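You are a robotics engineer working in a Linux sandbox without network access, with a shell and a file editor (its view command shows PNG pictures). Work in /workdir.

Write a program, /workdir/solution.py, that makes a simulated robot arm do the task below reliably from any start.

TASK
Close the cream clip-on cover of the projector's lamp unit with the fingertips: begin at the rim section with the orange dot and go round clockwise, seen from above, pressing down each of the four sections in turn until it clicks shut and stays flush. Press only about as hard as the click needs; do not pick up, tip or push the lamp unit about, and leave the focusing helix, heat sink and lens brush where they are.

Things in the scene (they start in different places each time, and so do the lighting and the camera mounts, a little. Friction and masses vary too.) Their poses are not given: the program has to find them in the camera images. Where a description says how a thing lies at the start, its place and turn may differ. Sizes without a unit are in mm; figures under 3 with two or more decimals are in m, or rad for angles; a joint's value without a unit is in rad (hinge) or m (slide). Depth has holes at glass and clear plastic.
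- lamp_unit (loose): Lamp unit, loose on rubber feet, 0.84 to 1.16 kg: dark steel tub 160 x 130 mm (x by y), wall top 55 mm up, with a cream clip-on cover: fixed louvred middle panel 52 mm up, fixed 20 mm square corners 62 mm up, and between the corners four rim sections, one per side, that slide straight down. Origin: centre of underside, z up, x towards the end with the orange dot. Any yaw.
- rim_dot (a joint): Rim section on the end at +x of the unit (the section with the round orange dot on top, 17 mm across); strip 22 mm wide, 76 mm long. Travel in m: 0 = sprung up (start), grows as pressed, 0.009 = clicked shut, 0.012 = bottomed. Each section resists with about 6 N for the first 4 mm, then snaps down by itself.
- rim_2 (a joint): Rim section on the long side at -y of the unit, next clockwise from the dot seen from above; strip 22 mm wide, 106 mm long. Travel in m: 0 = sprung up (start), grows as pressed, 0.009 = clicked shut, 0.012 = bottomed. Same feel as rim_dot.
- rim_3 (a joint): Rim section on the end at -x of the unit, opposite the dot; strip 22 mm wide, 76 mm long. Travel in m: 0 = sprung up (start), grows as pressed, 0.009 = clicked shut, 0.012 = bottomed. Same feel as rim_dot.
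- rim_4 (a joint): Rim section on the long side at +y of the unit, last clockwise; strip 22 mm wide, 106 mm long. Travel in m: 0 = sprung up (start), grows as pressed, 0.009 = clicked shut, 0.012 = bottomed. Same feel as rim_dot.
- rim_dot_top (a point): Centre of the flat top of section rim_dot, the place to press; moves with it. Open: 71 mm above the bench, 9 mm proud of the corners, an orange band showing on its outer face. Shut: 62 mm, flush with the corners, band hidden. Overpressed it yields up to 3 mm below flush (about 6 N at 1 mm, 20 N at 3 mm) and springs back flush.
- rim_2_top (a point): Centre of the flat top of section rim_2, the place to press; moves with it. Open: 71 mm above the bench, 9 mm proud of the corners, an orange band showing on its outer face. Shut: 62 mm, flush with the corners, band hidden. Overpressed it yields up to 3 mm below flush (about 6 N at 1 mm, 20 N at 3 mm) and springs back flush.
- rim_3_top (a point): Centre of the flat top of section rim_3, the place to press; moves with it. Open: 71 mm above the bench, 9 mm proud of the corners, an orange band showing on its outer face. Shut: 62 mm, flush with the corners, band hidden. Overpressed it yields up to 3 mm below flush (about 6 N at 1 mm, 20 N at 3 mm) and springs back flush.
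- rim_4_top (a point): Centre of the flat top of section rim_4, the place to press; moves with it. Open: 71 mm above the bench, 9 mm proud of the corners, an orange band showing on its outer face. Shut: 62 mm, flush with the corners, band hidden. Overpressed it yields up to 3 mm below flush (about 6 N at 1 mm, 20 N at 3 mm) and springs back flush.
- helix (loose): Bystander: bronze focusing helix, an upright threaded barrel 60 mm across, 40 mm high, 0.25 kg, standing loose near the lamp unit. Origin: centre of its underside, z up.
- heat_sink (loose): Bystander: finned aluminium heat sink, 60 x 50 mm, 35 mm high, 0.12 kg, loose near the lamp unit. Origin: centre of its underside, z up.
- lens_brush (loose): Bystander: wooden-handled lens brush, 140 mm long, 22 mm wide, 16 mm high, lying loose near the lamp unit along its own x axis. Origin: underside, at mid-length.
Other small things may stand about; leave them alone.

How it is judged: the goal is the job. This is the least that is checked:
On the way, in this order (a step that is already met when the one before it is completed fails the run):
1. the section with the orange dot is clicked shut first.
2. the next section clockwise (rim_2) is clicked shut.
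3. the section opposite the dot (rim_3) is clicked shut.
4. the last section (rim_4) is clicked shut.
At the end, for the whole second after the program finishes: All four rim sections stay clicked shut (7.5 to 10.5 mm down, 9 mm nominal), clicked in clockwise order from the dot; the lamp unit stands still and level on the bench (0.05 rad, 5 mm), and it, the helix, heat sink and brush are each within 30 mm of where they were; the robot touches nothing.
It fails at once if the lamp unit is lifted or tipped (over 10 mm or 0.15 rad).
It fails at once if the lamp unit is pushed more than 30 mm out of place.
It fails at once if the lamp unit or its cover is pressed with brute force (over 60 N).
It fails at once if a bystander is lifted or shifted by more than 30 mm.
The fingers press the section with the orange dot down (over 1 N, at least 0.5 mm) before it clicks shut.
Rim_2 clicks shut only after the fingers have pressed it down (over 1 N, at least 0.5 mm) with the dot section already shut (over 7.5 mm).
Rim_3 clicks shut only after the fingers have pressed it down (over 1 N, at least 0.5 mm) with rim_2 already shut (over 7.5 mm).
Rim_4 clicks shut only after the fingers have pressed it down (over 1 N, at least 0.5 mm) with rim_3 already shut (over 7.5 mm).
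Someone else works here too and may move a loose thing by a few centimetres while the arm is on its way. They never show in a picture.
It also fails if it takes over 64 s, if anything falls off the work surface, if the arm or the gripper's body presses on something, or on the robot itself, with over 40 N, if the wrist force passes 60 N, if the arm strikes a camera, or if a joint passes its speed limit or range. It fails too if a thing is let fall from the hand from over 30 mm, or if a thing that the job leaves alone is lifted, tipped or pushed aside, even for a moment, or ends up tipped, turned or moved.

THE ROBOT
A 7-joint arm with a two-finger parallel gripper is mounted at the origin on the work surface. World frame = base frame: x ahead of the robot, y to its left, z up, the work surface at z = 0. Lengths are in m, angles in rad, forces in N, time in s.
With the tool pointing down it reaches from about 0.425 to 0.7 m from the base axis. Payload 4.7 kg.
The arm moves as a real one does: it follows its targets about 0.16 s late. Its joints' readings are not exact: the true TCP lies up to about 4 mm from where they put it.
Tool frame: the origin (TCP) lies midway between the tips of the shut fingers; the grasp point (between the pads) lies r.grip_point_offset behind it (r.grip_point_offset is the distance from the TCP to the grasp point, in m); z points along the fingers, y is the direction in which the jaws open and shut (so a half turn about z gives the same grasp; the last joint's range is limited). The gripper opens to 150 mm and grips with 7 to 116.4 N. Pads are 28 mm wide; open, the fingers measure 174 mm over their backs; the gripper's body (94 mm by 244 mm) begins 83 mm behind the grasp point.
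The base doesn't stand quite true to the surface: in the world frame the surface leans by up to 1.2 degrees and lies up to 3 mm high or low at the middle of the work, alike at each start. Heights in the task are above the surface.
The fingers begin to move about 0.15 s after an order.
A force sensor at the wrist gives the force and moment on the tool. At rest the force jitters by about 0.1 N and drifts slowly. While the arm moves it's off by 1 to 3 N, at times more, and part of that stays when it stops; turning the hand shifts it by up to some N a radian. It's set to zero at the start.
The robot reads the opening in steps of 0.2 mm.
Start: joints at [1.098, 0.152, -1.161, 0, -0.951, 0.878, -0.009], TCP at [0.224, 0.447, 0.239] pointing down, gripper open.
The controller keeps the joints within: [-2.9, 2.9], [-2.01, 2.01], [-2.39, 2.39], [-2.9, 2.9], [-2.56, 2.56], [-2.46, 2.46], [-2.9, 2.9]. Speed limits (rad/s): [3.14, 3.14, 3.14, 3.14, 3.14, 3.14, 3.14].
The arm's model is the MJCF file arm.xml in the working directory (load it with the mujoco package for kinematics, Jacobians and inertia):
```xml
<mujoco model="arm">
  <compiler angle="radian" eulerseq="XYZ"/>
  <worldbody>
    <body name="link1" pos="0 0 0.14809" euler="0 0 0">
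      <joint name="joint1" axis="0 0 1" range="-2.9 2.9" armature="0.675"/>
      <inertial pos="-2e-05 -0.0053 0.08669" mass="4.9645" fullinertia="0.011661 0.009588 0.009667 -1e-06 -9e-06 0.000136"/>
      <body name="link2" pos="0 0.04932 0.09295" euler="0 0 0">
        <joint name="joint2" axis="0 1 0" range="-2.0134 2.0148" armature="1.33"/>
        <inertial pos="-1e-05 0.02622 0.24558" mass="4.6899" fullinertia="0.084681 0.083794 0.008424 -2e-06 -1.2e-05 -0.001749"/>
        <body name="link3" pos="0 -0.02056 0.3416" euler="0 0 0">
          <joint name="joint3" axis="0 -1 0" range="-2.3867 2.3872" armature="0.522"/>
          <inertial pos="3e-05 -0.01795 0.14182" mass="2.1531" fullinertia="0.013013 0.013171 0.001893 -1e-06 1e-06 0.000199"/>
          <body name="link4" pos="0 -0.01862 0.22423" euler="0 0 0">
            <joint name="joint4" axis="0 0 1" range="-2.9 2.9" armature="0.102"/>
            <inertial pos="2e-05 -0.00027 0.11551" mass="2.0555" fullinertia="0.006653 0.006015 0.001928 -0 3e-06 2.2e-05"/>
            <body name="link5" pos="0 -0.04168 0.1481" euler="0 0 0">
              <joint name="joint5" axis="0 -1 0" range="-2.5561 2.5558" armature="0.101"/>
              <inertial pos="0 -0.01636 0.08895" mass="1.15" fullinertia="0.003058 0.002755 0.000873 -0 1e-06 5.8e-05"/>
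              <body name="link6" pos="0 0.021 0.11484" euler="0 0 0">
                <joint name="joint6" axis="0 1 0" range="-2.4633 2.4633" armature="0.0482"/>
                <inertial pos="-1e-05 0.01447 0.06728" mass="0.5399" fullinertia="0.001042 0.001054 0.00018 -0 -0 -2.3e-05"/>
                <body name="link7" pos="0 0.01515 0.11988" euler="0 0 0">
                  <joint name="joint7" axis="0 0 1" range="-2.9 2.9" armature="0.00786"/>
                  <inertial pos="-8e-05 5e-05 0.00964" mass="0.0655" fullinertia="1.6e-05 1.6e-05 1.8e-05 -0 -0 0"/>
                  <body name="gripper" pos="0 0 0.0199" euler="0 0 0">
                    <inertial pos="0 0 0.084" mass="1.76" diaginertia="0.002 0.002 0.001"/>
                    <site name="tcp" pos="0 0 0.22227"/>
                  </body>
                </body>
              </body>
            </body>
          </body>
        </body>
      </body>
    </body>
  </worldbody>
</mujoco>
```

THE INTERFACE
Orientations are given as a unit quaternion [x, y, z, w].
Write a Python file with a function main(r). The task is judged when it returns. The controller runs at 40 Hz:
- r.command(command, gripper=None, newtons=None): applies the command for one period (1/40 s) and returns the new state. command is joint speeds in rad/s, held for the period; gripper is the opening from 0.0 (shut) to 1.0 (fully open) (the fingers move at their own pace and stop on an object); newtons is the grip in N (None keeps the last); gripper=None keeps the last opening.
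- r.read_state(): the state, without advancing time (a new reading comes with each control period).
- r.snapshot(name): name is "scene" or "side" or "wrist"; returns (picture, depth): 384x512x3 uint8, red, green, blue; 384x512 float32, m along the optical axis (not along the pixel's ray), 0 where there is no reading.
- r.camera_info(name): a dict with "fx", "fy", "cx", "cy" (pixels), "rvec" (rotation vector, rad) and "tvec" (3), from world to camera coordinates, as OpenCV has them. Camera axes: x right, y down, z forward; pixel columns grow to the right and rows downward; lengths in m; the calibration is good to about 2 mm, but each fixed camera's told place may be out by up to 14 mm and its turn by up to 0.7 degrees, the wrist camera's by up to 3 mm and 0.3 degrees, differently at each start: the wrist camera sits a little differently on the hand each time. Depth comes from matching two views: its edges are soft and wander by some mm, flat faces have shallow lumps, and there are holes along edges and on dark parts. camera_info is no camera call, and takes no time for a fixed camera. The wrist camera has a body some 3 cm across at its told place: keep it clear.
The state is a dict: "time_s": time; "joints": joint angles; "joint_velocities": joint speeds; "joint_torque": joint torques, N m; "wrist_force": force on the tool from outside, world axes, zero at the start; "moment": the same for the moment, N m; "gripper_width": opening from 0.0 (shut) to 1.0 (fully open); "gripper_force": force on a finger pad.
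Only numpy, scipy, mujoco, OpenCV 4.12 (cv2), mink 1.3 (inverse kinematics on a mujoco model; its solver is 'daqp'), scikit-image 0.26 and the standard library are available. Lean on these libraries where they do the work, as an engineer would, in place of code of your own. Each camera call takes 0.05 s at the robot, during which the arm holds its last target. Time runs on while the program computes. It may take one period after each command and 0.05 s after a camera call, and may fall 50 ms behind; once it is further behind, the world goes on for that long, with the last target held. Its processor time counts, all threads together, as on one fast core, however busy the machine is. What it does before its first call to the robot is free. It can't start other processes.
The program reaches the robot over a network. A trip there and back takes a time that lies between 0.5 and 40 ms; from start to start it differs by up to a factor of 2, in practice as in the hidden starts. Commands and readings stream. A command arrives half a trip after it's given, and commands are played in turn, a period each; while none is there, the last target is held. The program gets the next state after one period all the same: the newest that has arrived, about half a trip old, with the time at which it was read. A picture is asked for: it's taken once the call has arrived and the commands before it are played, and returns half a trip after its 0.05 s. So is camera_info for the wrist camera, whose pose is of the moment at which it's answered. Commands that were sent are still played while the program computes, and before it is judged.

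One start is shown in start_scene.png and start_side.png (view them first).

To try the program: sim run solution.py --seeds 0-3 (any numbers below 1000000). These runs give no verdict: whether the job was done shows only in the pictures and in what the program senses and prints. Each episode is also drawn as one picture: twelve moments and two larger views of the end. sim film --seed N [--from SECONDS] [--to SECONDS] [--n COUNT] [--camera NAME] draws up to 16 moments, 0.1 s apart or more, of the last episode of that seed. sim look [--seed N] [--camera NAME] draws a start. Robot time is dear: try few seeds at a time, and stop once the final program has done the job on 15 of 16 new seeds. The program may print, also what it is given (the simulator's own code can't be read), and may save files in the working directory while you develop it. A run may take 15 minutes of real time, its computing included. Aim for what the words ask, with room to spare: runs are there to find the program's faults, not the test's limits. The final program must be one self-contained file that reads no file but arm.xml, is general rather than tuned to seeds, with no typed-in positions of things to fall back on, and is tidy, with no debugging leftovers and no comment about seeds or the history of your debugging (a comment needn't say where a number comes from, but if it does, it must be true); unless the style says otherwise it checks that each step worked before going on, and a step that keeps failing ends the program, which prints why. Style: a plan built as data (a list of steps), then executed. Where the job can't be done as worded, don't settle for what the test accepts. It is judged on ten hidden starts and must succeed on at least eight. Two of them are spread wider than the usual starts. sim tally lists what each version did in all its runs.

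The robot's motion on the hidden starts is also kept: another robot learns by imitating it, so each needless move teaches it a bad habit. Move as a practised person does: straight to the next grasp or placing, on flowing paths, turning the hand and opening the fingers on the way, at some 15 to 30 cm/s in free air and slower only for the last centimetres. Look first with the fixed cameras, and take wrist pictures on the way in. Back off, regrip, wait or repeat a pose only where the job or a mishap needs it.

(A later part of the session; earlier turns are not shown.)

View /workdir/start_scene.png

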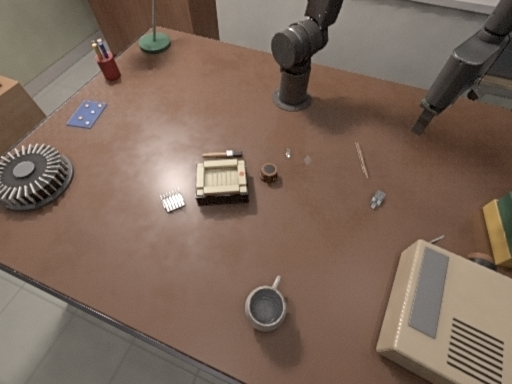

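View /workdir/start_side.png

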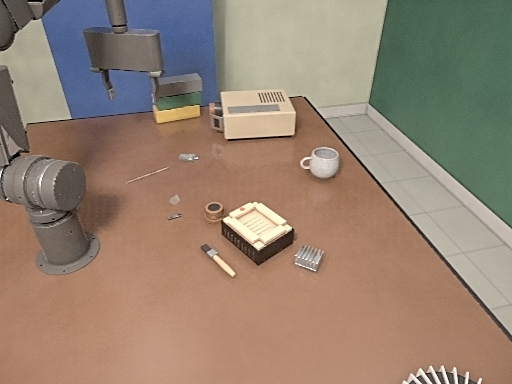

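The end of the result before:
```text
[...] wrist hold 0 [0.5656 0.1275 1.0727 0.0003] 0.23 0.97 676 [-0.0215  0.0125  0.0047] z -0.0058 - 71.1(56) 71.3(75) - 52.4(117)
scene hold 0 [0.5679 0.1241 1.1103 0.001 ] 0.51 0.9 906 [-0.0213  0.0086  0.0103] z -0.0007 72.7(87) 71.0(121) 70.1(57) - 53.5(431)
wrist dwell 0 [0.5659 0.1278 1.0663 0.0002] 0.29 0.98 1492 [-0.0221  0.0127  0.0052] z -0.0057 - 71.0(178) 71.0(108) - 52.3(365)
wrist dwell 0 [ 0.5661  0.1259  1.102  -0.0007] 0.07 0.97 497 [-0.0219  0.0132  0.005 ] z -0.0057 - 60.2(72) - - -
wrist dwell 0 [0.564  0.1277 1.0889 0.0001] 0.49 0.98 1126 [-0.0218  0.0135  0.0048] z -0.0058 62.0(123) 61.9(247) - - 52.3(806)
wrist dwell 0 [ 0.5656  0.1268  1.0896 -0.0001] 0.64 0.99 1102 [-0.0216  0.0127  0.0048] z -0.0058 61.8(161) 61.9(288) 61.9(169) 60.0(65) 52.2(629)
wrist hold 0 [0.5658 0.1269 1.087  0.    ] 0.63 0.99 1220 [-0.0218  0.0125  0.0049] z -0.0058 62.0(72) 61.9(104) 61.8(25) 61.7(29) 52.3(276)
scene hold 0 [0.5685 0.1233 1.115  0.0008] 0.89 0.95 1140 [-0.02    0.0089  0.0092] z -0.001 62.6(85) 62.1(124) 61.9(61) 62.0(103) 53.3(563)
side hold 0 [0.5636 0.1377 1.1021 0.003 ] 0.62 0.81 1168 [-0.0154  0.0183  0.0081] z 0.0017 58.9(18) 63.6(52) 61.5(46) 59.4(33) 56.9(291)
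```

```bash
cd /workdir; cat > solution.py <<'E'
"""Close the lamp unit's clip-on cover, clockwise from the orange dot, with the shut fingertips.

The fixed cameras find the unit and its dot, the wrist camera follows the unit on the way in,
and each press ends as soon as the wrist force shows that the section has snapped.
Lengths are in m, angles in rad, forces in N.
"""
from collections import deque
from dataclasses import dataclass

import cv2
import mink
import mujoco
import numpy as np
from scipy.interpolate import BPoly
from scipy.optimize import least_squares

cv2.setNumThreads(1)

# The lamp unit, in its own frame.
SECTIONS = ("rim_dot", "rim_2", "rim_3", "rim_4")
TUB = np.array([0.080, 0.065])          # half size of the tub
RIM = np.array([0.065, 0.050])          # centre lines of the rim strips
STRIP = 0.011                           # half width of a strip
CENTRES = RIM * [[1, 0], [0, -1], [-1, 0], [0, 1]]
HALF_SIZES = np.array([[STRIP, 0.038], [0.053, STRIP]] * 2)
OPEN, FLUSH, PANEL = 0.071, 0.062, 0.052

# The robot.
PERIOD = 1 / 40
START_JOINTS = np.array([1.098, 0.152, -1.161, 0.0, -0.951, 0.878, -0.009])
MAX_JOINT_SPEED = 2.0
SNAPSHOT_TIME = 0.05
FIXED_CAMERAS = ("scene", "side")
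WORK_CENTRE, WORK_RADIUS = np.array([0.55, 0.0]), 0.45      # the bench area that is searched
UP = np.array([0.0, 0.0, 1.0])

# Motion.
CRUISE, ACCELERATION = 0.28, 0.7
HOVER, HOVER_SPEED = 0.012, 0.035       # height over an open section, and the speed through it
LOOK_DISTANCE = 0.11                    # path left to go at the first wrist picture
LOOKOUT = np.array([-0.07, -0.03, 0.10])  # the cover's centre in the tool frame, for a full view
WITHDRAW = 0.08

# Pressing. The sections are damped: a faster press takes more force.
PRESS_SPEED = 0.008
TOUCH_FORCE, CLICK_FORCE, FORCE_LIMIT = 2.5, 4.0, 14.0
SNAP_TRAVEL = 0.0035

# Vision.
CELL = 0.005
FULL_VIEW, PART_VIEW = 0.4, 0.15        # least match scores for fixed and for wrist pictures
DOT_CONTRAST = 0.025
MOVED = 0.008

ATTEMPTS = 3
TIME_LIMIT = 55.0


class StepFailed(Exception):
    """A step did not do what it should; the message says why."""


def rot2(angle):
    c, s = np.cos(angle), np.sin(angle)
    return np.array([[c, -s], [s, c]])


def wrap(angle):
    return (angle + np.pi) % (2 * np.pi) - np.pi


def pointing_down(yaw):
    c, s = np.cos(yaw), np.sin(yaw)
    return np.array([[c, s, 0.0], [s, -c, 0.0], [0.0, 0.0, -1.0]])


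def camera_pose(info):
    """Rotation and position of a camera in the world."""
    rotation = cv2.Rodrigues(np.asarray(info["rvec"], float))[0].T
    return rotation, -rotation @ np.asarray(info["tvec"], float)


# ---------------------------------------------------------------- vision

@dataclass
class Unit:
    """Where the lamp unit stands; bench holds a, b, c of the plane z = a x + b y + c."""
    xy: np.ndarray
    yaw: float
    bench: np.ndarray

    def point(self, local, height):
        xy = self.xy + local @ rot2(self.yaw).T
        z = xy @ self.bench[:2] + self.bench[2]
        return np.concatenate([xy, z[..., None]], -1) + height * np.r_[-self.bench[:2], 1.0]

    def local(self, xy):
        return (xy - self.xy) @ rot2(self.yaw)

    def top(self, section):
        return self.point(CENTRES[section], OPEN)


def distance_to_cover(xy, height, tops):
    """Signed distance of points in the unit's frame from its surface, given the sections' heights."""
    folded = np.abs(xy)

    def box(centre, half, top):
        d = np.column_stack([np.abs(folded - centre) - half, height - top])
        return np.linalg.norm(np.maximum(d, 0), axis=1) + np.minimum(d.max(1), 0)

    return np.minimum.reduce([
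        box(0.0, TUB, PANEL),
        box(RIM, STRIP, FLUSH),
        box(CENTRES[0], HALF_SIZES[0], np.where(xy[:, 0] > 0, tops[0], tops[2])),
        box(CENTRES[3], HALF_SIZES[3], np.where(xy[:, 1] > 0, tops[3], tops[1]))])


class View:
    """One picture, with its depth turned into places on the bench (xy) and heights above it."""

    def __init__(self, shot, info, pose, centre, radius, stride=1):
        self.picture, depth = shot
        self.info = info
        self.rotation, self.position = pose
        hand = cv2.dilate(((depth > 0) & (depth < 0.16)).astype(np.uint8), np.ones((9, 9), np.uint8))
        depth = np.where(hand, 0, depth)[::stride, ::stride]
        v, u = np.nonzero(depth > 0)
        rays = np.column_stack([(u * stride - info["cx"]) / info["fx"],
                                (v * stride - info["cy"]) / info["fy"], np.ones(len(u))])
        cloud = (rays * depth[v, u][:, None]) @ self.rotation.T + self.position
        cloud = cloud[(np.abs(cloud[:, :2] - centre) < radius).all(1) & (cloud[:, 2] < 0.15)]
        self.bench = self.fit_bench(cloud)
        self.height = cloud[:, 2] - cloud[:, :2] @ self.bench[:2] - self.bench[2]
        self.xy = cloud[:, :2] + self.height[:, None] * self.bench[:2]

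    @staticmethod
    def fit_bench(cloud):
        low = cloud[np.abs(cloud[:, 2]) < 0.04]
        if len(low) < 200:
            raise StepFailed("the bench is not in the picture")
        low = low[::1 + len(low) // 3000]
        design = np.column_stack([low[:, :2], np.ones(len(low))])
        keep = np.abs(low[:, 2] - np.median(low[:, 2])) < 0.015
        for _ in range(4):
            plane = np.linalg.lstsq(design[keep], low[keep, 2], rcond=None)[0]
            error = np.abs(design @ plane - low[:, 2])
            keep = error <= 4 * np.median(error[keep])
        return plane

    def search(self, centre, reach, yaws, inertia=0.0):
        """Match the cover's shape to a height map; the score is about the share of it that is seen.

        inertia is the score that a metre of distance from centre and the middle yaw costs.
        """
        pad, span = 22, int(reach / CELL)
        size = 2 * (pad + span) + 1
        cells = np.rint((self.xy - centre) / CELL).astype(int) + pad + span
        inside = ((cells >= 0) & (cells < size)).all(1)
        heights = np.full((size, size), -1.0)
        np.maximum.at(heights, tuple(cells[inside].T), self.height[inside])

        def band(low, high):
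            return 1.0 * ((heights > low) & (heights < high))

        seen = heights > -1.0
        evidence = np.dstack([2 * band(0.057, 0.080) + band(0.044, 0.057) - seen,   # for rim
                              2 * band(0.044, 0.060) + band(0.060, 0.080) - seen,   # for panel
                              -band(0.044, 0.080)]).astype(np.float32)              # for surround
        grid = np.stack(np.mgrid[-pad:pad + 1, -pad:pad + 1], -1) * CELL
        shifts = np.stack(np.mgrid[-span:span + 1, -span:span + 1], -1) * CELL
        cover_cells = 4 * np.prod(RIM + STRIP) / CELL ** 2
        matches = []
        for yaw in yaws:
            folded = np.abs(grid @ rot2(yaw))
            panel, cover, tub, surround = ((folded < half).all(-1) for half in
                                           (RIM - STRIP, RIM + STRIP, TUB + 0.003, TUB + 0.02))
            template = np.dstack([cover & ~panel, panel, surround & ~tub]).astype(np.float32)
            scores = cv2.matchTemplate(evidence, template, cv2.TM_CCORR) / cover_cells
            scores -= inertia * (np.linalg.norm(shifts, axis=-1) + RIM[0] * abs(yaw - np.median(yaws)))
            best = np.unravel_index(scores.argmax(), scores.shape)
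            matches.append((Unit(centre + shifts[best], yaw, self.bench), float(scores[best])))
        return max(matches, key=lambda match: match[1])

    def search_near(self, unit):
        return self.search(unit.xy, 0.08, unit.yaw + 0.1 * np.arange(-5, 6), inertia=0.7)

    def refine(self, unit, tops):
        """Fit the cover's surface to the depth points, starting from a match."""
        near = np.flatnonzero((np.abs(unit.local(self.xy)) < TUB + 0.01).all(1)
                              & (self.height > 0.043) & (self.height < 0.085))
        near = near[::1 + len(near) // 1000]
        xy, height = self.xy[near], self.height[near]

        def residuals(p):
            return distance_to_cover((xy - p[:2]) @ rot2(p[2]), height - p[3], tops)

        fit = least_squares(residuals, [*unit.xy, unit.yaw, 0.0], loss="soft_l1", f_scale=0.002,
                            x_scale=[1, 1, 15, 1], max_nfev=8, ftol=1e-3).x
        return Unit(fit[:2], fit[2], self.bench + fit[3] * UP)

    def section_height(self, unit, section):
        """Height of a section's top above the bench, or None if too little of it is seen."""
        on_top = ((np.abs(unit.local(self.xy) - CENTRES[section]) < HALF_SIZES[section] - 0.005).all(1)
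                  & (self.height > 0.043) & (self.height < 0.085))
        return float(np.median(self.height[on_top])) if on_top.sum() >= 20 else None

    def dot_contrast(self, unit):
        """How much more the +x end section shows an orange dot than the -x one does."""
        patch = np.stack(np.meshgrid(RIM[0] + np.linspace(-0.005, 0.005, 5),
                                     np.linspace(-0.03, 0.03, 31), indexing="ij"), -1)
        contrasts = []
        for end in (1, -1):
            p = ((unit.point(end * patch, OPEN) - self.position) @ self.rotation).astype(np.float32)
            u = p[..., 0] / p[..., 2] * float(self.info["fx"]) + float(self.info["cx"])
            v = p[..., 1] / p[..., 2] * float(self.info["fy"]) + float(self.info["cy"])
            red, green, _ = cv2.split(cv2.remap(self.picture, u, v, cv2.INTER_LINEAR).astype(float))
            redness = ((red - green) / (red + green + 1)).mean(0)
            contrasts.append(max(0.0, redness[12:19].mean() - max(redness[:7].mean(), redness[-7:].mean())))
        return contrasts[0] - contrasts[1]


# ---------------------------------------------------------------- motion

class Arm:
    """Streams a target for the fingertips, pointing down, as joint speeds."""

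    def __init__(self, r):
        self.r = r
        self.model = mujoco.MjModel.from_xml_path("arm.xml")
        self.data = mujoco.MjData(self.model)
        self.tool_task = mink.FrameTask("tcp", "site", position_cost=1.0, orientation_cost=0.5)
        self.posture_task = mink.PostureTask(self.model, cost=2e-3, gain=0.05)
        self.posture_task.set_target(START_JOINTS)
        self.limits = [mink.ConfigurationLimit(self.model, min_distance_from_limits=0.05),
                       mink.VelocityLimit(self.model, {self.model.joint(j).name: MAX_JOINT_SPEED
                                                       for j in range(self.model.njnt)})]
        self.state = r.read_state()
        # Speeds add to the controller's held target, from which the resting arm sags a little.
        at_start = np.abs(self.state["joints"] - START_JOINTS).max() < 0.03
        self.held = mink.Configuration(self.model, START_JOINTS if at_start else self.state["joints"])
        self.target, rotation = self.tool_pose(self.held.q)
        self.yaw = np.arctan2(rotation[1, 0], rotation[0, 0])
        self.velocity = np.zeros(3)

    def tool_pose(self, joints):
        self.data.qpos[:] = joints
        mujoco.mj_kinematics(self.model, self.data)
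        site = self.data.site("tcp")
        return site.xpos.copy(), site.xmat.reshape(3, 3).copy()

    def tip(self):
        return self.tool_pose(self.state["joints"])[0]

    def move(self, target):
        """Take the target to a new place in one period, with the fingers shut."""
        self.velocity = (target - self.target) / PERIOD
        self.target = target
        self.tool_task.set_target(mink.SE3.from_rotation_and_translation(
            mink.SO3.from_matrix(pointing_down(self.yaw)), target))
        speeds = mink.solve_ik(self.held, [self.tool_task, self.posture_task], PERIOD, "daqp",
                               damping=1e-6, limits=self.limits)
        self.held.integrate_inplace(speeds, PERIOD)
        self.state = self.r.command(speeds, gripper=0.0)

    def glide(self, goal, leave, arrive, end_speed=0.0, turn=0.0, stop_short=0.0):
        """Follow a Bezier curve whose handles are leave and arrive, turning the hand on the way.

        With stop_short, return while still under way, that far along the curve before the goal.
        """
        curve = BPoly(np.array([self.target, self.target + leave, goal - arrive, goal])[:, None], [0, 1])
        u = np.linspace(0, 1, 201)
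        path = np.r_[0, np.cumsum(np.linalg.norm(np.diff(curve(u), axis=0), axis=1) + 1e-9)]
        d1, d2 = curve(u, 1), curve(u, 2)
        radius = (np.linalg.norm(d1, axis=1) ** 3 + 1e-12) / (np.linalg.norm(np.cross(d1, d2), axis=1) + 1e-12)
        squares = np.clip(ACCELERATION * radius, HOVER_SPEED ** 2, CRUISE ** 2)
        squares[0], squares[-1] = self.velocity @ self.velocity, end_speed ** 2
        ramp = 2 * ACCELERATION * path
        speed = np.sqrt(np.minimum(np.minimum.accumulate(squares - ramp) + ramp,
                                   np.minimum.accumulate((squares + ramp)[::-1])[::-1] - ramp).clip(1e-8))
        times = np.r_[0, np.cumsum(2 * np.diff(path) / (speed[1:] + speed[:-1]))]
        duration = np.interp(max(path[-1] - stop_short, path[-1] / 2), path, times)
        periods = int(np.ceil(duration / PERIOD))
        start_yaw = self.yaw
        for share in np.arange(1, periods + 1) / periods:
            self.yaw = start_yaw + turn * share ** 2 * (3 - 2 * share)
            self.move(curve(np.interp(share * duration, times, u)))

    def rise_to(self, goal):
        """Lift off straight up, come to rest at the goal and let the arm catch up."""
        handle = UP * (goal[2] - self.target[2]) / 2
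        self.velocity = np.zeros(3)
        self.glide(goal, handle, handle / 2)
        for _ in range(6):
            self.move(goal)


# ---------------------------------------------------------------- the job

class Job:
    """The steps of the plan, and what they have found out so far."""

    def __init__(self, r):
        self.r = r
        self.arm = Arm(r)
        self.infos = {name: r.camera_info(name) for name in (*FIXED_CAMERAS, "wrist")}
        tcp, tool = self.arm.tool_pose(r.read_state()["joints"])
        rotation, position = camera_pose(self.infos["wrist"])
        self.mount = tool.T @ rotation, tool.T @ (position - tcp)
        self.unit = None
        self.shut = [False] * len(SECTIONS)
        self.touch_offset = None        # height at which the fingers touch, less the height seen

    def tops(self):
        return np.where(self.shut, FLUSH, OPEN)

    def hover_point(self, section):
        return self.unit.top(section) + HOVER * UP

    def fixed_view(self, name):
        info = self.infos[name]
        return View(self.r.snapshot(name), info, camera_pose(info), WORK_CENTRE, WORK_RADIUS + 0.1)

    def wrist_view(self):
        """A wrist picture, placed by the joints of the moment at which it was taken."""
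        before = self.r.read_state()
        shot = self.r.snapshot("wrist")
        after = self.r.read_state()
        share = 1 - SNAPSHOT_TIME / max(after["time_s"] - before["time_s"], SNAPSHOT_TIME)
        tcp, tool = self.arm.tool_pose(before["joints"] + share * (after["joints"] - before["joints"]))
        pose = tool @ self.mount[0], tcp + tool @ self.mount[1]
        return View(shot, self.infos["wrist"], pose, self.unit.xy, 0.3, stride=3)

    def track(self):
        """Update the unit from a wrist picture. Returns how far it has shifted, None if it is lost."""
        view = self.wrist_view()
        found, score = view.search_near(self.unit)
        if score >= PART_VIEW:
            found = view.refine(found, self.tops())
        shift = max(np.linalg.norm((found.top(k) - self.unit.top(k))[:2]) for k in range(len(SECTIONS)))
        if score < PART_VIEW:           # a sliver can confirm the place but not measure it
            return shift if shift < MOVED else None
        self.unit = found
        for k in range(len(SECTIONS)):
            height = view.section_height(found, k)
            if height is not None:
                self.shut[k] = height < (OPEN + FLUSH) / 2
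        return shift

    def find(self):
        """Locate the unit, and the end with the dot, in the fixed cameras."""
        views = [self.fixed_view(name) for name in FIXED_CAMERAS]
        for view in views:
            rough, score = view.search(WORK_CENTRE, WORK_RADIUS, np.linspace(0, np.pi, 18, endpoint=False))
            if score >= FULL_VIEW:
                break
        else:
            raise StepFailed("no fixed camera shows the lamp unit")
        units, contrast = [], 0.0
        for view in views:
            found, score = view.search_near(rough)
            if score >= FULL_VIEW:
                units.append(view.refine(found, self.tops()))
                contrast += view.dot_contrast(units[-1])
        if not units:
            raise StepFailed("the lamp unit's outline is not clear")
        yaw = np.mean([unit.yaw for unit in units])
        if self.unit is not None:       # seen before: the fingers may be hiding the dot
            contrast = np.cos(yaw - self.unit.yaw)
        if abs(contrast) < DOT_CONTRAST:
            raise StepFailed("cannot tell which end has the orange dot")
        self.unit = Unit(np.mean([unit.xy for unit in units], 0), yaw + np.pi * (contrast < 0),
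                         np.mean([unit.bench for unit in units], 0))

    def approach(self, section):
        """Sweep towards a section, squaring the hand to the unit, and take a first wrist picture."""
        arm, goal = self.arm, self.hover_point(section)
        # Of the four square turns, the half turn would hide the unit behind the gripper's body.
        swing = wrap(np.arctan2(goal[1], goal[0]) - np.arctan2(arm.target[1], arm.target[0]))
        easiest = arm.yaw + swing / 2
        turn = swing / 2 + min((wrap(self.unit.yaw + k * np.pi / 2 - easiest) for k in (-1, 0, 1)), key=abs)
        arm.glide(goal, (goal - arm.target) * [0.5, 0.5, 0], -0.13 * UP, HOVER_SPEED, turn, LOOK_DISTANCE)
        self.track()

    def reach(self, section):
        """Come down over a section, and make sure on arriving that the unit is still there."""
        arm = self.arm
        for _ in range(ATTEMPTS):
            goal = self.hover_point(section)
            distance = np.linalg.norm(goal - arm.target)
            speed = np.linalg.norm(arm.velocity)
            if speed > 2 * HOVER_SPEED:             # under way: carry on along the curve
                leave = arm.velocity / speed * distance / 3
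            elif arm.target[2] < goal[2] - 0.005:   # on the cover: hop off it
                leave, arm.velocity = UP * (goal[2] - arm.target[2] + 0.016), np.zeros(3)
            else:
                leave = (goal - arm.target) * [1 / 3, 1 / 3, 0]
            drop = max((arm.target[2] - goal[2]) / 2, min(distance / 4, 0.016))
            arm.glide(goal, leave, -drop * UP, HOVER_SPEED)
            shift = self.track()
            if shift is None:
                raise StepFailed("the wrist camera has lost the lamp unit")
            if shift < MOVED:
                return
        raise StepFailed("the lamp unit keeps moving")

    def press(self, section):
        """Press a section slowly until its resistance has built up and fallen away: the click."""
        if not all(self.shut[:section]):
            raise StepFailed(f"{SECTIONS[self.shut.index(False)]} has come open")
        arm, seen_top = self.arm, self.unit.top(section)
        top = seen_top + (self.touch_offset or 0.0) * UP
        slow_from = top[2] + (0.005 if self.touch_offset is None else 0.002)
        unloaded = deque([arm.state["wrist_force"][2]], maxlen=12)
        touch_z, peak = None, 0.0
        while arm.target[2] > top[2] - (OPEN - FLUSH) - 0.005:
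            speed = np.clip(PRESS_SPEED + 6.0 * (arm.target[2] - slow_from), PRESS_SPEED, HOVER_SPEED)
            arm.move(arm.target + (top - arm.target) * [0.2, 0.2, 0] - speed * PERIOD * UP)
            z, force = arm.tip()[2], arm.state["wrist_force"][2]
            load = force - np.median(unloaded)
            if load > FORCE_LIMIT:
                raise StepFailed(f"no click at {load:.0f} N")
            if load > TOUCH_FORCE and touch_z is None and z < top[2] + 0.008:
                touch_z, peak = z, 0.0
            if touch_z is None:
                unloaded.append(force)
                continue
            peak = max(peak, load)
            if touch_z - z < SNAP_TRAVEL:
                if load < TOUCH_FORCE / 2:          # a jolt, not a touch
                    touch_z = None
            elif peak > CLICK_FORCE and load < peak / 2:
                self.shut[section] = True
                self.touch_offset = touch_z - seen_top[2]
                print(f"{SECTIONS[section]} clicked shut at {peak:.1f} N")
                return
        raise StepFailed("the fingers went down without a click")

    def close(self, section):
        if not self.shut[section]:
            self.reach(section)
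        if not self.shut[section]:
            self.press(section)

    def withdraw(self):
        """Lift the fingers clear of the cover, unless they are already."""
        clear = self.unit.point(np.zeros(2), FLUSH)[2] + WITHDRAW
        if self.arm.target[2] < clear - 0.01:
            self.arm.rise_to(np.r_[self.arm.target[:2], clear])

    def inspect(self):
        """Check that all sections lie flush, asking the fixed cameras about those the hand hides."""
        heights = {}
        for name in ("wrist", *FIXED_CAMERAS):
            view = self.wrist_view() if name == "wrist" else self.fixed_view(name)
            found, score = view.search_near(self.unit)
            if score >= PART_VIEW:
                found = view.refine(found, self.tops())
                for k in range(len(SECTIONS)):
                    if heights.get(k) is None:
                        heights[k] = view.section_height(found, k)
            if heights and None not in heights.values():
                break
        for k, name in enumerate(SECTIONS):
            if heights.get(k) is None:
                raise StepFailed(f"no camera shows {name}")
            if heights[k] > (OPEN + FLUSH) / 2:
                raise StepFailed(f"{name} is not flush")
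        print("cover closed; section heights in mm:", *(f"{1000 * h:.1f}" for h in heights.values()))

    def look_again(self):
        """After a mishap: lift clear, find the unit anew and read its sections from close by."""
        self.withdraw()
        self.find()
        self.arm.rise_to(self.unit.point(np.zeros(2), OPEN) - pointing_down(self.arm.yaw) @ LOOKOUT)
        if self.track() is None:
            raise StepFailed("the wrist camera cannot find the lamp unit")


@dataclass(frozen=True)
class Step:
    """A method of Job with its arguments, and the steps that prepare another try if it fails."""
    action: str
    arguments: tuple = ()
    recovery: tuple = ()

    def __str__(self):
        return " ".join([self.action, *(SECTIONS[k] for k in self.arguments)])


CLOSE = [Step("close", (k,)) for k in range(len(SECTIONS))]
LOOK_AGAIN = Step("look_again")
PLAN = [
    Step("find"),
    Step("approach", (0,), recovery=(LOOK_AGAIN,)),
    Step("close", (0,), recovery=(LOOK_AGAIN,)),
    Step("close", (1,), recovery=(LOOK_AGAIN, *CLOSE[:1])),
    Step("close", (2,), recovery=(LOOK_AGAIN, *CLOSE[:2])),
    Step("close", (3,), recovery=(LOOK_AGAIN, *CLOSE[:3])),
    Step("withdraw"),
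    Step("inspect", recovery=(LOOK_AGAIN, *CLOSE, Step("withdraw"))),
]


def execute(job, step):
    """Carry out a step, with its recovery before each further try. Returns whether it worked."""
    for attempt in range(ATTEMPTS):
        try:
            for part in (*(step.recovery if attempt else ()), step):
                if job.arm.state["time_s"] > TIME_LIMIT:
                    print(f"{step}: out of time")
                    return False
                getattr(job, part.action)(*part.arguments)
            return True
        except StepFailed as failure:
            print(f"{step}, try {attempt + 1}: {failure}")
    return False


def main(r):
    job = Job(r)
    for step in PLAN:
        if not execute(job, step):
            print(f"giving up: '{step}' keeps failing")
            if job.unit is not None:
                job.withdraw()
            return
E
cat > dev/wrap.py <<'E'

# ---- dev logging
import pickle, time as _t
class _Rec:
    def __init__(s,r): s.r=r; s.L=[]; s.S=[]; s.job=None
    def __getattr__(s,n): return getattr(s.r,n)
    def command(s,c,**k):
        st=s.r.command(c,**k); s.L.append((st,np.array(c),s.job.arm.target.copy())); return st
    def snapshot(s,n):
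        a=s.r.read_state(); sh=s.r.snapshot(n); s.S.append(dict(n=n,shot=sh,a=a,b=s.r.read_state(),i=len(s.L))); return sh
_main=main; _init=Job.__init__; _track=Job.track; _sn=View.search_near; _dc=View.dot_contrast
def _i(self,r): r.job=self; _init(self,r)
def _tr(self):
    t=_t.process_time(); s=_track(self)
    print('  track t=%.2f'%self.r.read_state()['time_s'],'score %.2f'%View.last,'shift',None if s is None else round(s*1e3,1),self.unit.xy.round(4),round(self.unit.yaw,3),[int(x) for x in self.shut],'cpu %.0f'%((_t.process_time()-t)*1e3)); return s
def _s(self,u):
    o=_sn(self,u); View.last=o[1]; return o
def _d(self,u):
    o=_dc(self,u); print('  fixed',u.xy.round(4),round(u.yaw,3),'score %.2f dot %.3f'%(View.last,o)); return o
Job.__init__=_i; Job.track=_tr; View.search_near=_s; View.dot_contrast=_d
def main(r):
    R=_Rec(r)
    try: _main(R)
    finally:
        print('  offset',R.job.touch_offset,'q7',R.job.arm.held.q.round(2))
        pickle.dump(dict(L=R.L,S=R.S,infos=R.job.infos),open('dev/r_%d.pkl'%_t.time_ns(),'wb'))
E
cat solution.py dev/wrap.py > devsol.py; sim run devsol.py --seeds 0-3
```

```text
seed 0: ran (14.96 s, 0.23 s of it while the program computed)
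  peaks (forces smoothed over 0.04 s; joint_speed as a share of its limit): {'wrist_N': 11.53, 'joint_speed': 0.25}
  printed:
      fixed [ 0.6157 -0.0437] 2.579 score 0.81 dot 0.098
      fixed [ 0.6169 -0.0369] 2.606 score 0.67 dot 0.094
      track t=2.52 score 0.70 shift 5.9 [ 0.619  -0.0452] 2.58 [0, 0, 0, 0] cpu 42
      track t=3.21 score 0.36 shift 1.9 [ 0.6184 -0.0467] 2.585 [0, 0, 0, 0] cpu 41
    rim_dot clicked shut at 8.4 N
      track t=5.96 score 0.17 shift 0.6 [ 0.6184 -0.0468] 2.579 [1, 0, 0, 0] cpu 36
    rim_2 clicked shut at 8.5 N
      track t=8.43 score 0.61 shift 1.5 [ 0.6184 -0.0473] 2.565 [1, 1, 0, 0] cpu 41
    rim_3 clicked shut at 8.5 N
      track t=10.97 score 0.67 shift 3.5 [ 0.6191 -0.0449] 2.58 [1, 1, 1, 0] cpu 52
    rim_4 clicked shut at 8.6 N
    cover closed; section heights in mm: 62.3 62.1 62.2 62.2
      offset 0.000365796827122955 q7 [-0.16  0.44 -1.07 -0.   -0.81  0.82 -1.18]
seed 1: ran (14.62 s, 0.23 s of it while the program computed)
  peaks (forces smoothed over 0.04 s; joint_speed as a share of its limit): {'wrist_N': 11.32, 'joint_speed': 0.29}
  printed:
      fixed [0.6428 0.2   ] 1.219 score 0.88 dot -0.112
      fixed [0.6425 0.1894] 1.219 score 0.53 dot -0.071
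      track t=2.30 score 0.62 shift 6.4 [0.6385 0.1995] 4.362 [0, 0, 0, 0] cpu 38
      track t=2.93 score 0.66 shift 3.6 [0.6352 0.2   ] 4.355 [0, 0, 0, 0] cpu 40
    rim_dot clicked shut at 7.2 N
      track t=5.37 score 0.33 shift 1.1 [0.636  0.2008] 4.358 [1, 0, 0, 0] cpu 37
    rim_2 clicked shut at 8.4 N
      track t=7.88 score 0.09 shift 0.1 [0.636  0.2008] 4.358 [1, 1, 0, 0] cpu 29
    rim_3 clicked shut at 8.0 N
      track t=10.43 score 0.52 shift 2.2 [0.636  0.1989] 4.364 [1, 1, 1, 0] cpu 43
    rim_4 clicked shut at 8.4 N
    cover closed; section heights in mm: 59.2 62.4 62.7 62.6
      offset 0.0012676987861635625 q7 [ 0.25  0.78 -0.61 -0.   -0.66  1.09 -0.97]
seed 2: ran (16.02 s, 0.24 s of it while the program computed)
  peaks (forces smoothed over 0.04 s; joint_speed as a share of its limit): {'wrist_N': 11.58, 'joint_speed': 0.29}
  printed:
      fixed [ 0.5909 -0.1557] 0.052 score 0.86 dot 0.098
      fixed [ 0.61   -0.1526] 0.062 score 0.76 dot 0.094
      track t=3.12 score 0.07 shift None [ 0.6004 -0.1541] 0.057 [0, 0, 0, 0] cpu 29
      track t=3.77 score 0.56 shift 12.6 [ 0.5968 -0.1667] 0.056 [0, 0, 0, 0] cpu 41
      track t=4.08 score 0.57 shift 1.3 [ 0.5964 -0.1676] 0.06 [0, 0, 0, 0] cpu 44
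    rim_dot clicked shut at 8.4 N
      track t=6.82 score 0.68 shift 2.4 [ 0.5971 -0.1658] 0.051 [1, 0, 0, 0] cpu 42
    rim_2 clicked shut at 7.9 N
      track t=9.38 score 0.46 shift 1.3 [ 0.5969 -0.1669] 0.049 [1, 1, 0, 0] cpu 47
    rim_3 clicked shut at 8.2 N
      track t=11.88 score 0.15 shift 0.1 [ 0.5969 -0.1669] 0.049 [1, 1, 1, 0] cpu 29
    rim_4 clicked shut at 8.0 N
    cover closed; section heights in mm: 62.1 61.2 62.0 62.2
      offset 0.0007919793311040035 q7 [-0.2   0.46 -1.05 -0.   -0.8   0.83 -1.83]
seed 3: ran (14.62 s, 0.22 s of it while the program computed)
  peaks (forces smoothed over 0.04 s; joint_speed as a share of its limit): {'wrist_N': 12.3, 'joint_speed': 0.2}
  printed:
      fixed [0.4774 0.0176] 1.252 score 0.80 dot 0.096
      fixed [0.4817 0.0148] 1.25 score 0.68 dot 0.073
      track t=2.16 score 0.77 shift 6.7 [0.4723 0.0165] 1.249 [0, 0, 0, 0] cpu 39
      track t=2.80 score 0.33 shift 1.5 [0.471  0.0166] 1.252 [0, 0, 0, 0] cpu 38
    rim_dot clicked shut at 8.4 N
      track t=5.75 score 0.15 shift 7.2 [0.471  0.0166] 1.252 [1, 0, 0, 0] cpu 28
    rim_2 clicked shut at 8.6 N
      track t=8.28 score 0.55 shift 2.0 [0.4699 0.0153] 1.254 [1, 1, 0, 0] cpu 40
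    rim_3 clicked shut at 8.8 N
      track t=10.69 score 0.62 shift 3.4 [0.4731 0.0163] 1.252 [1, 1, 1, 0] cpu 41
    rim_4 clicked shut at 8.7 N
    cover closed; section heights in mm: 61.9 61.8 62.0 61.9
      offset -0.0011520186850036696 q7 [ 0.06 -0.04 -1.58 -0.   -0.95  0.65  0.38]
seed 0 drawn, picture: /workdir/pics/film_10_0.png
seed 1 drawn, picture: /workdir/pics/film_10_1.png
seed 2 drawn, picture: /workdir/pics/film_10_2.png
seed 3 drawn, picture: /workdir/pics/film_10_3.png
4 run
```

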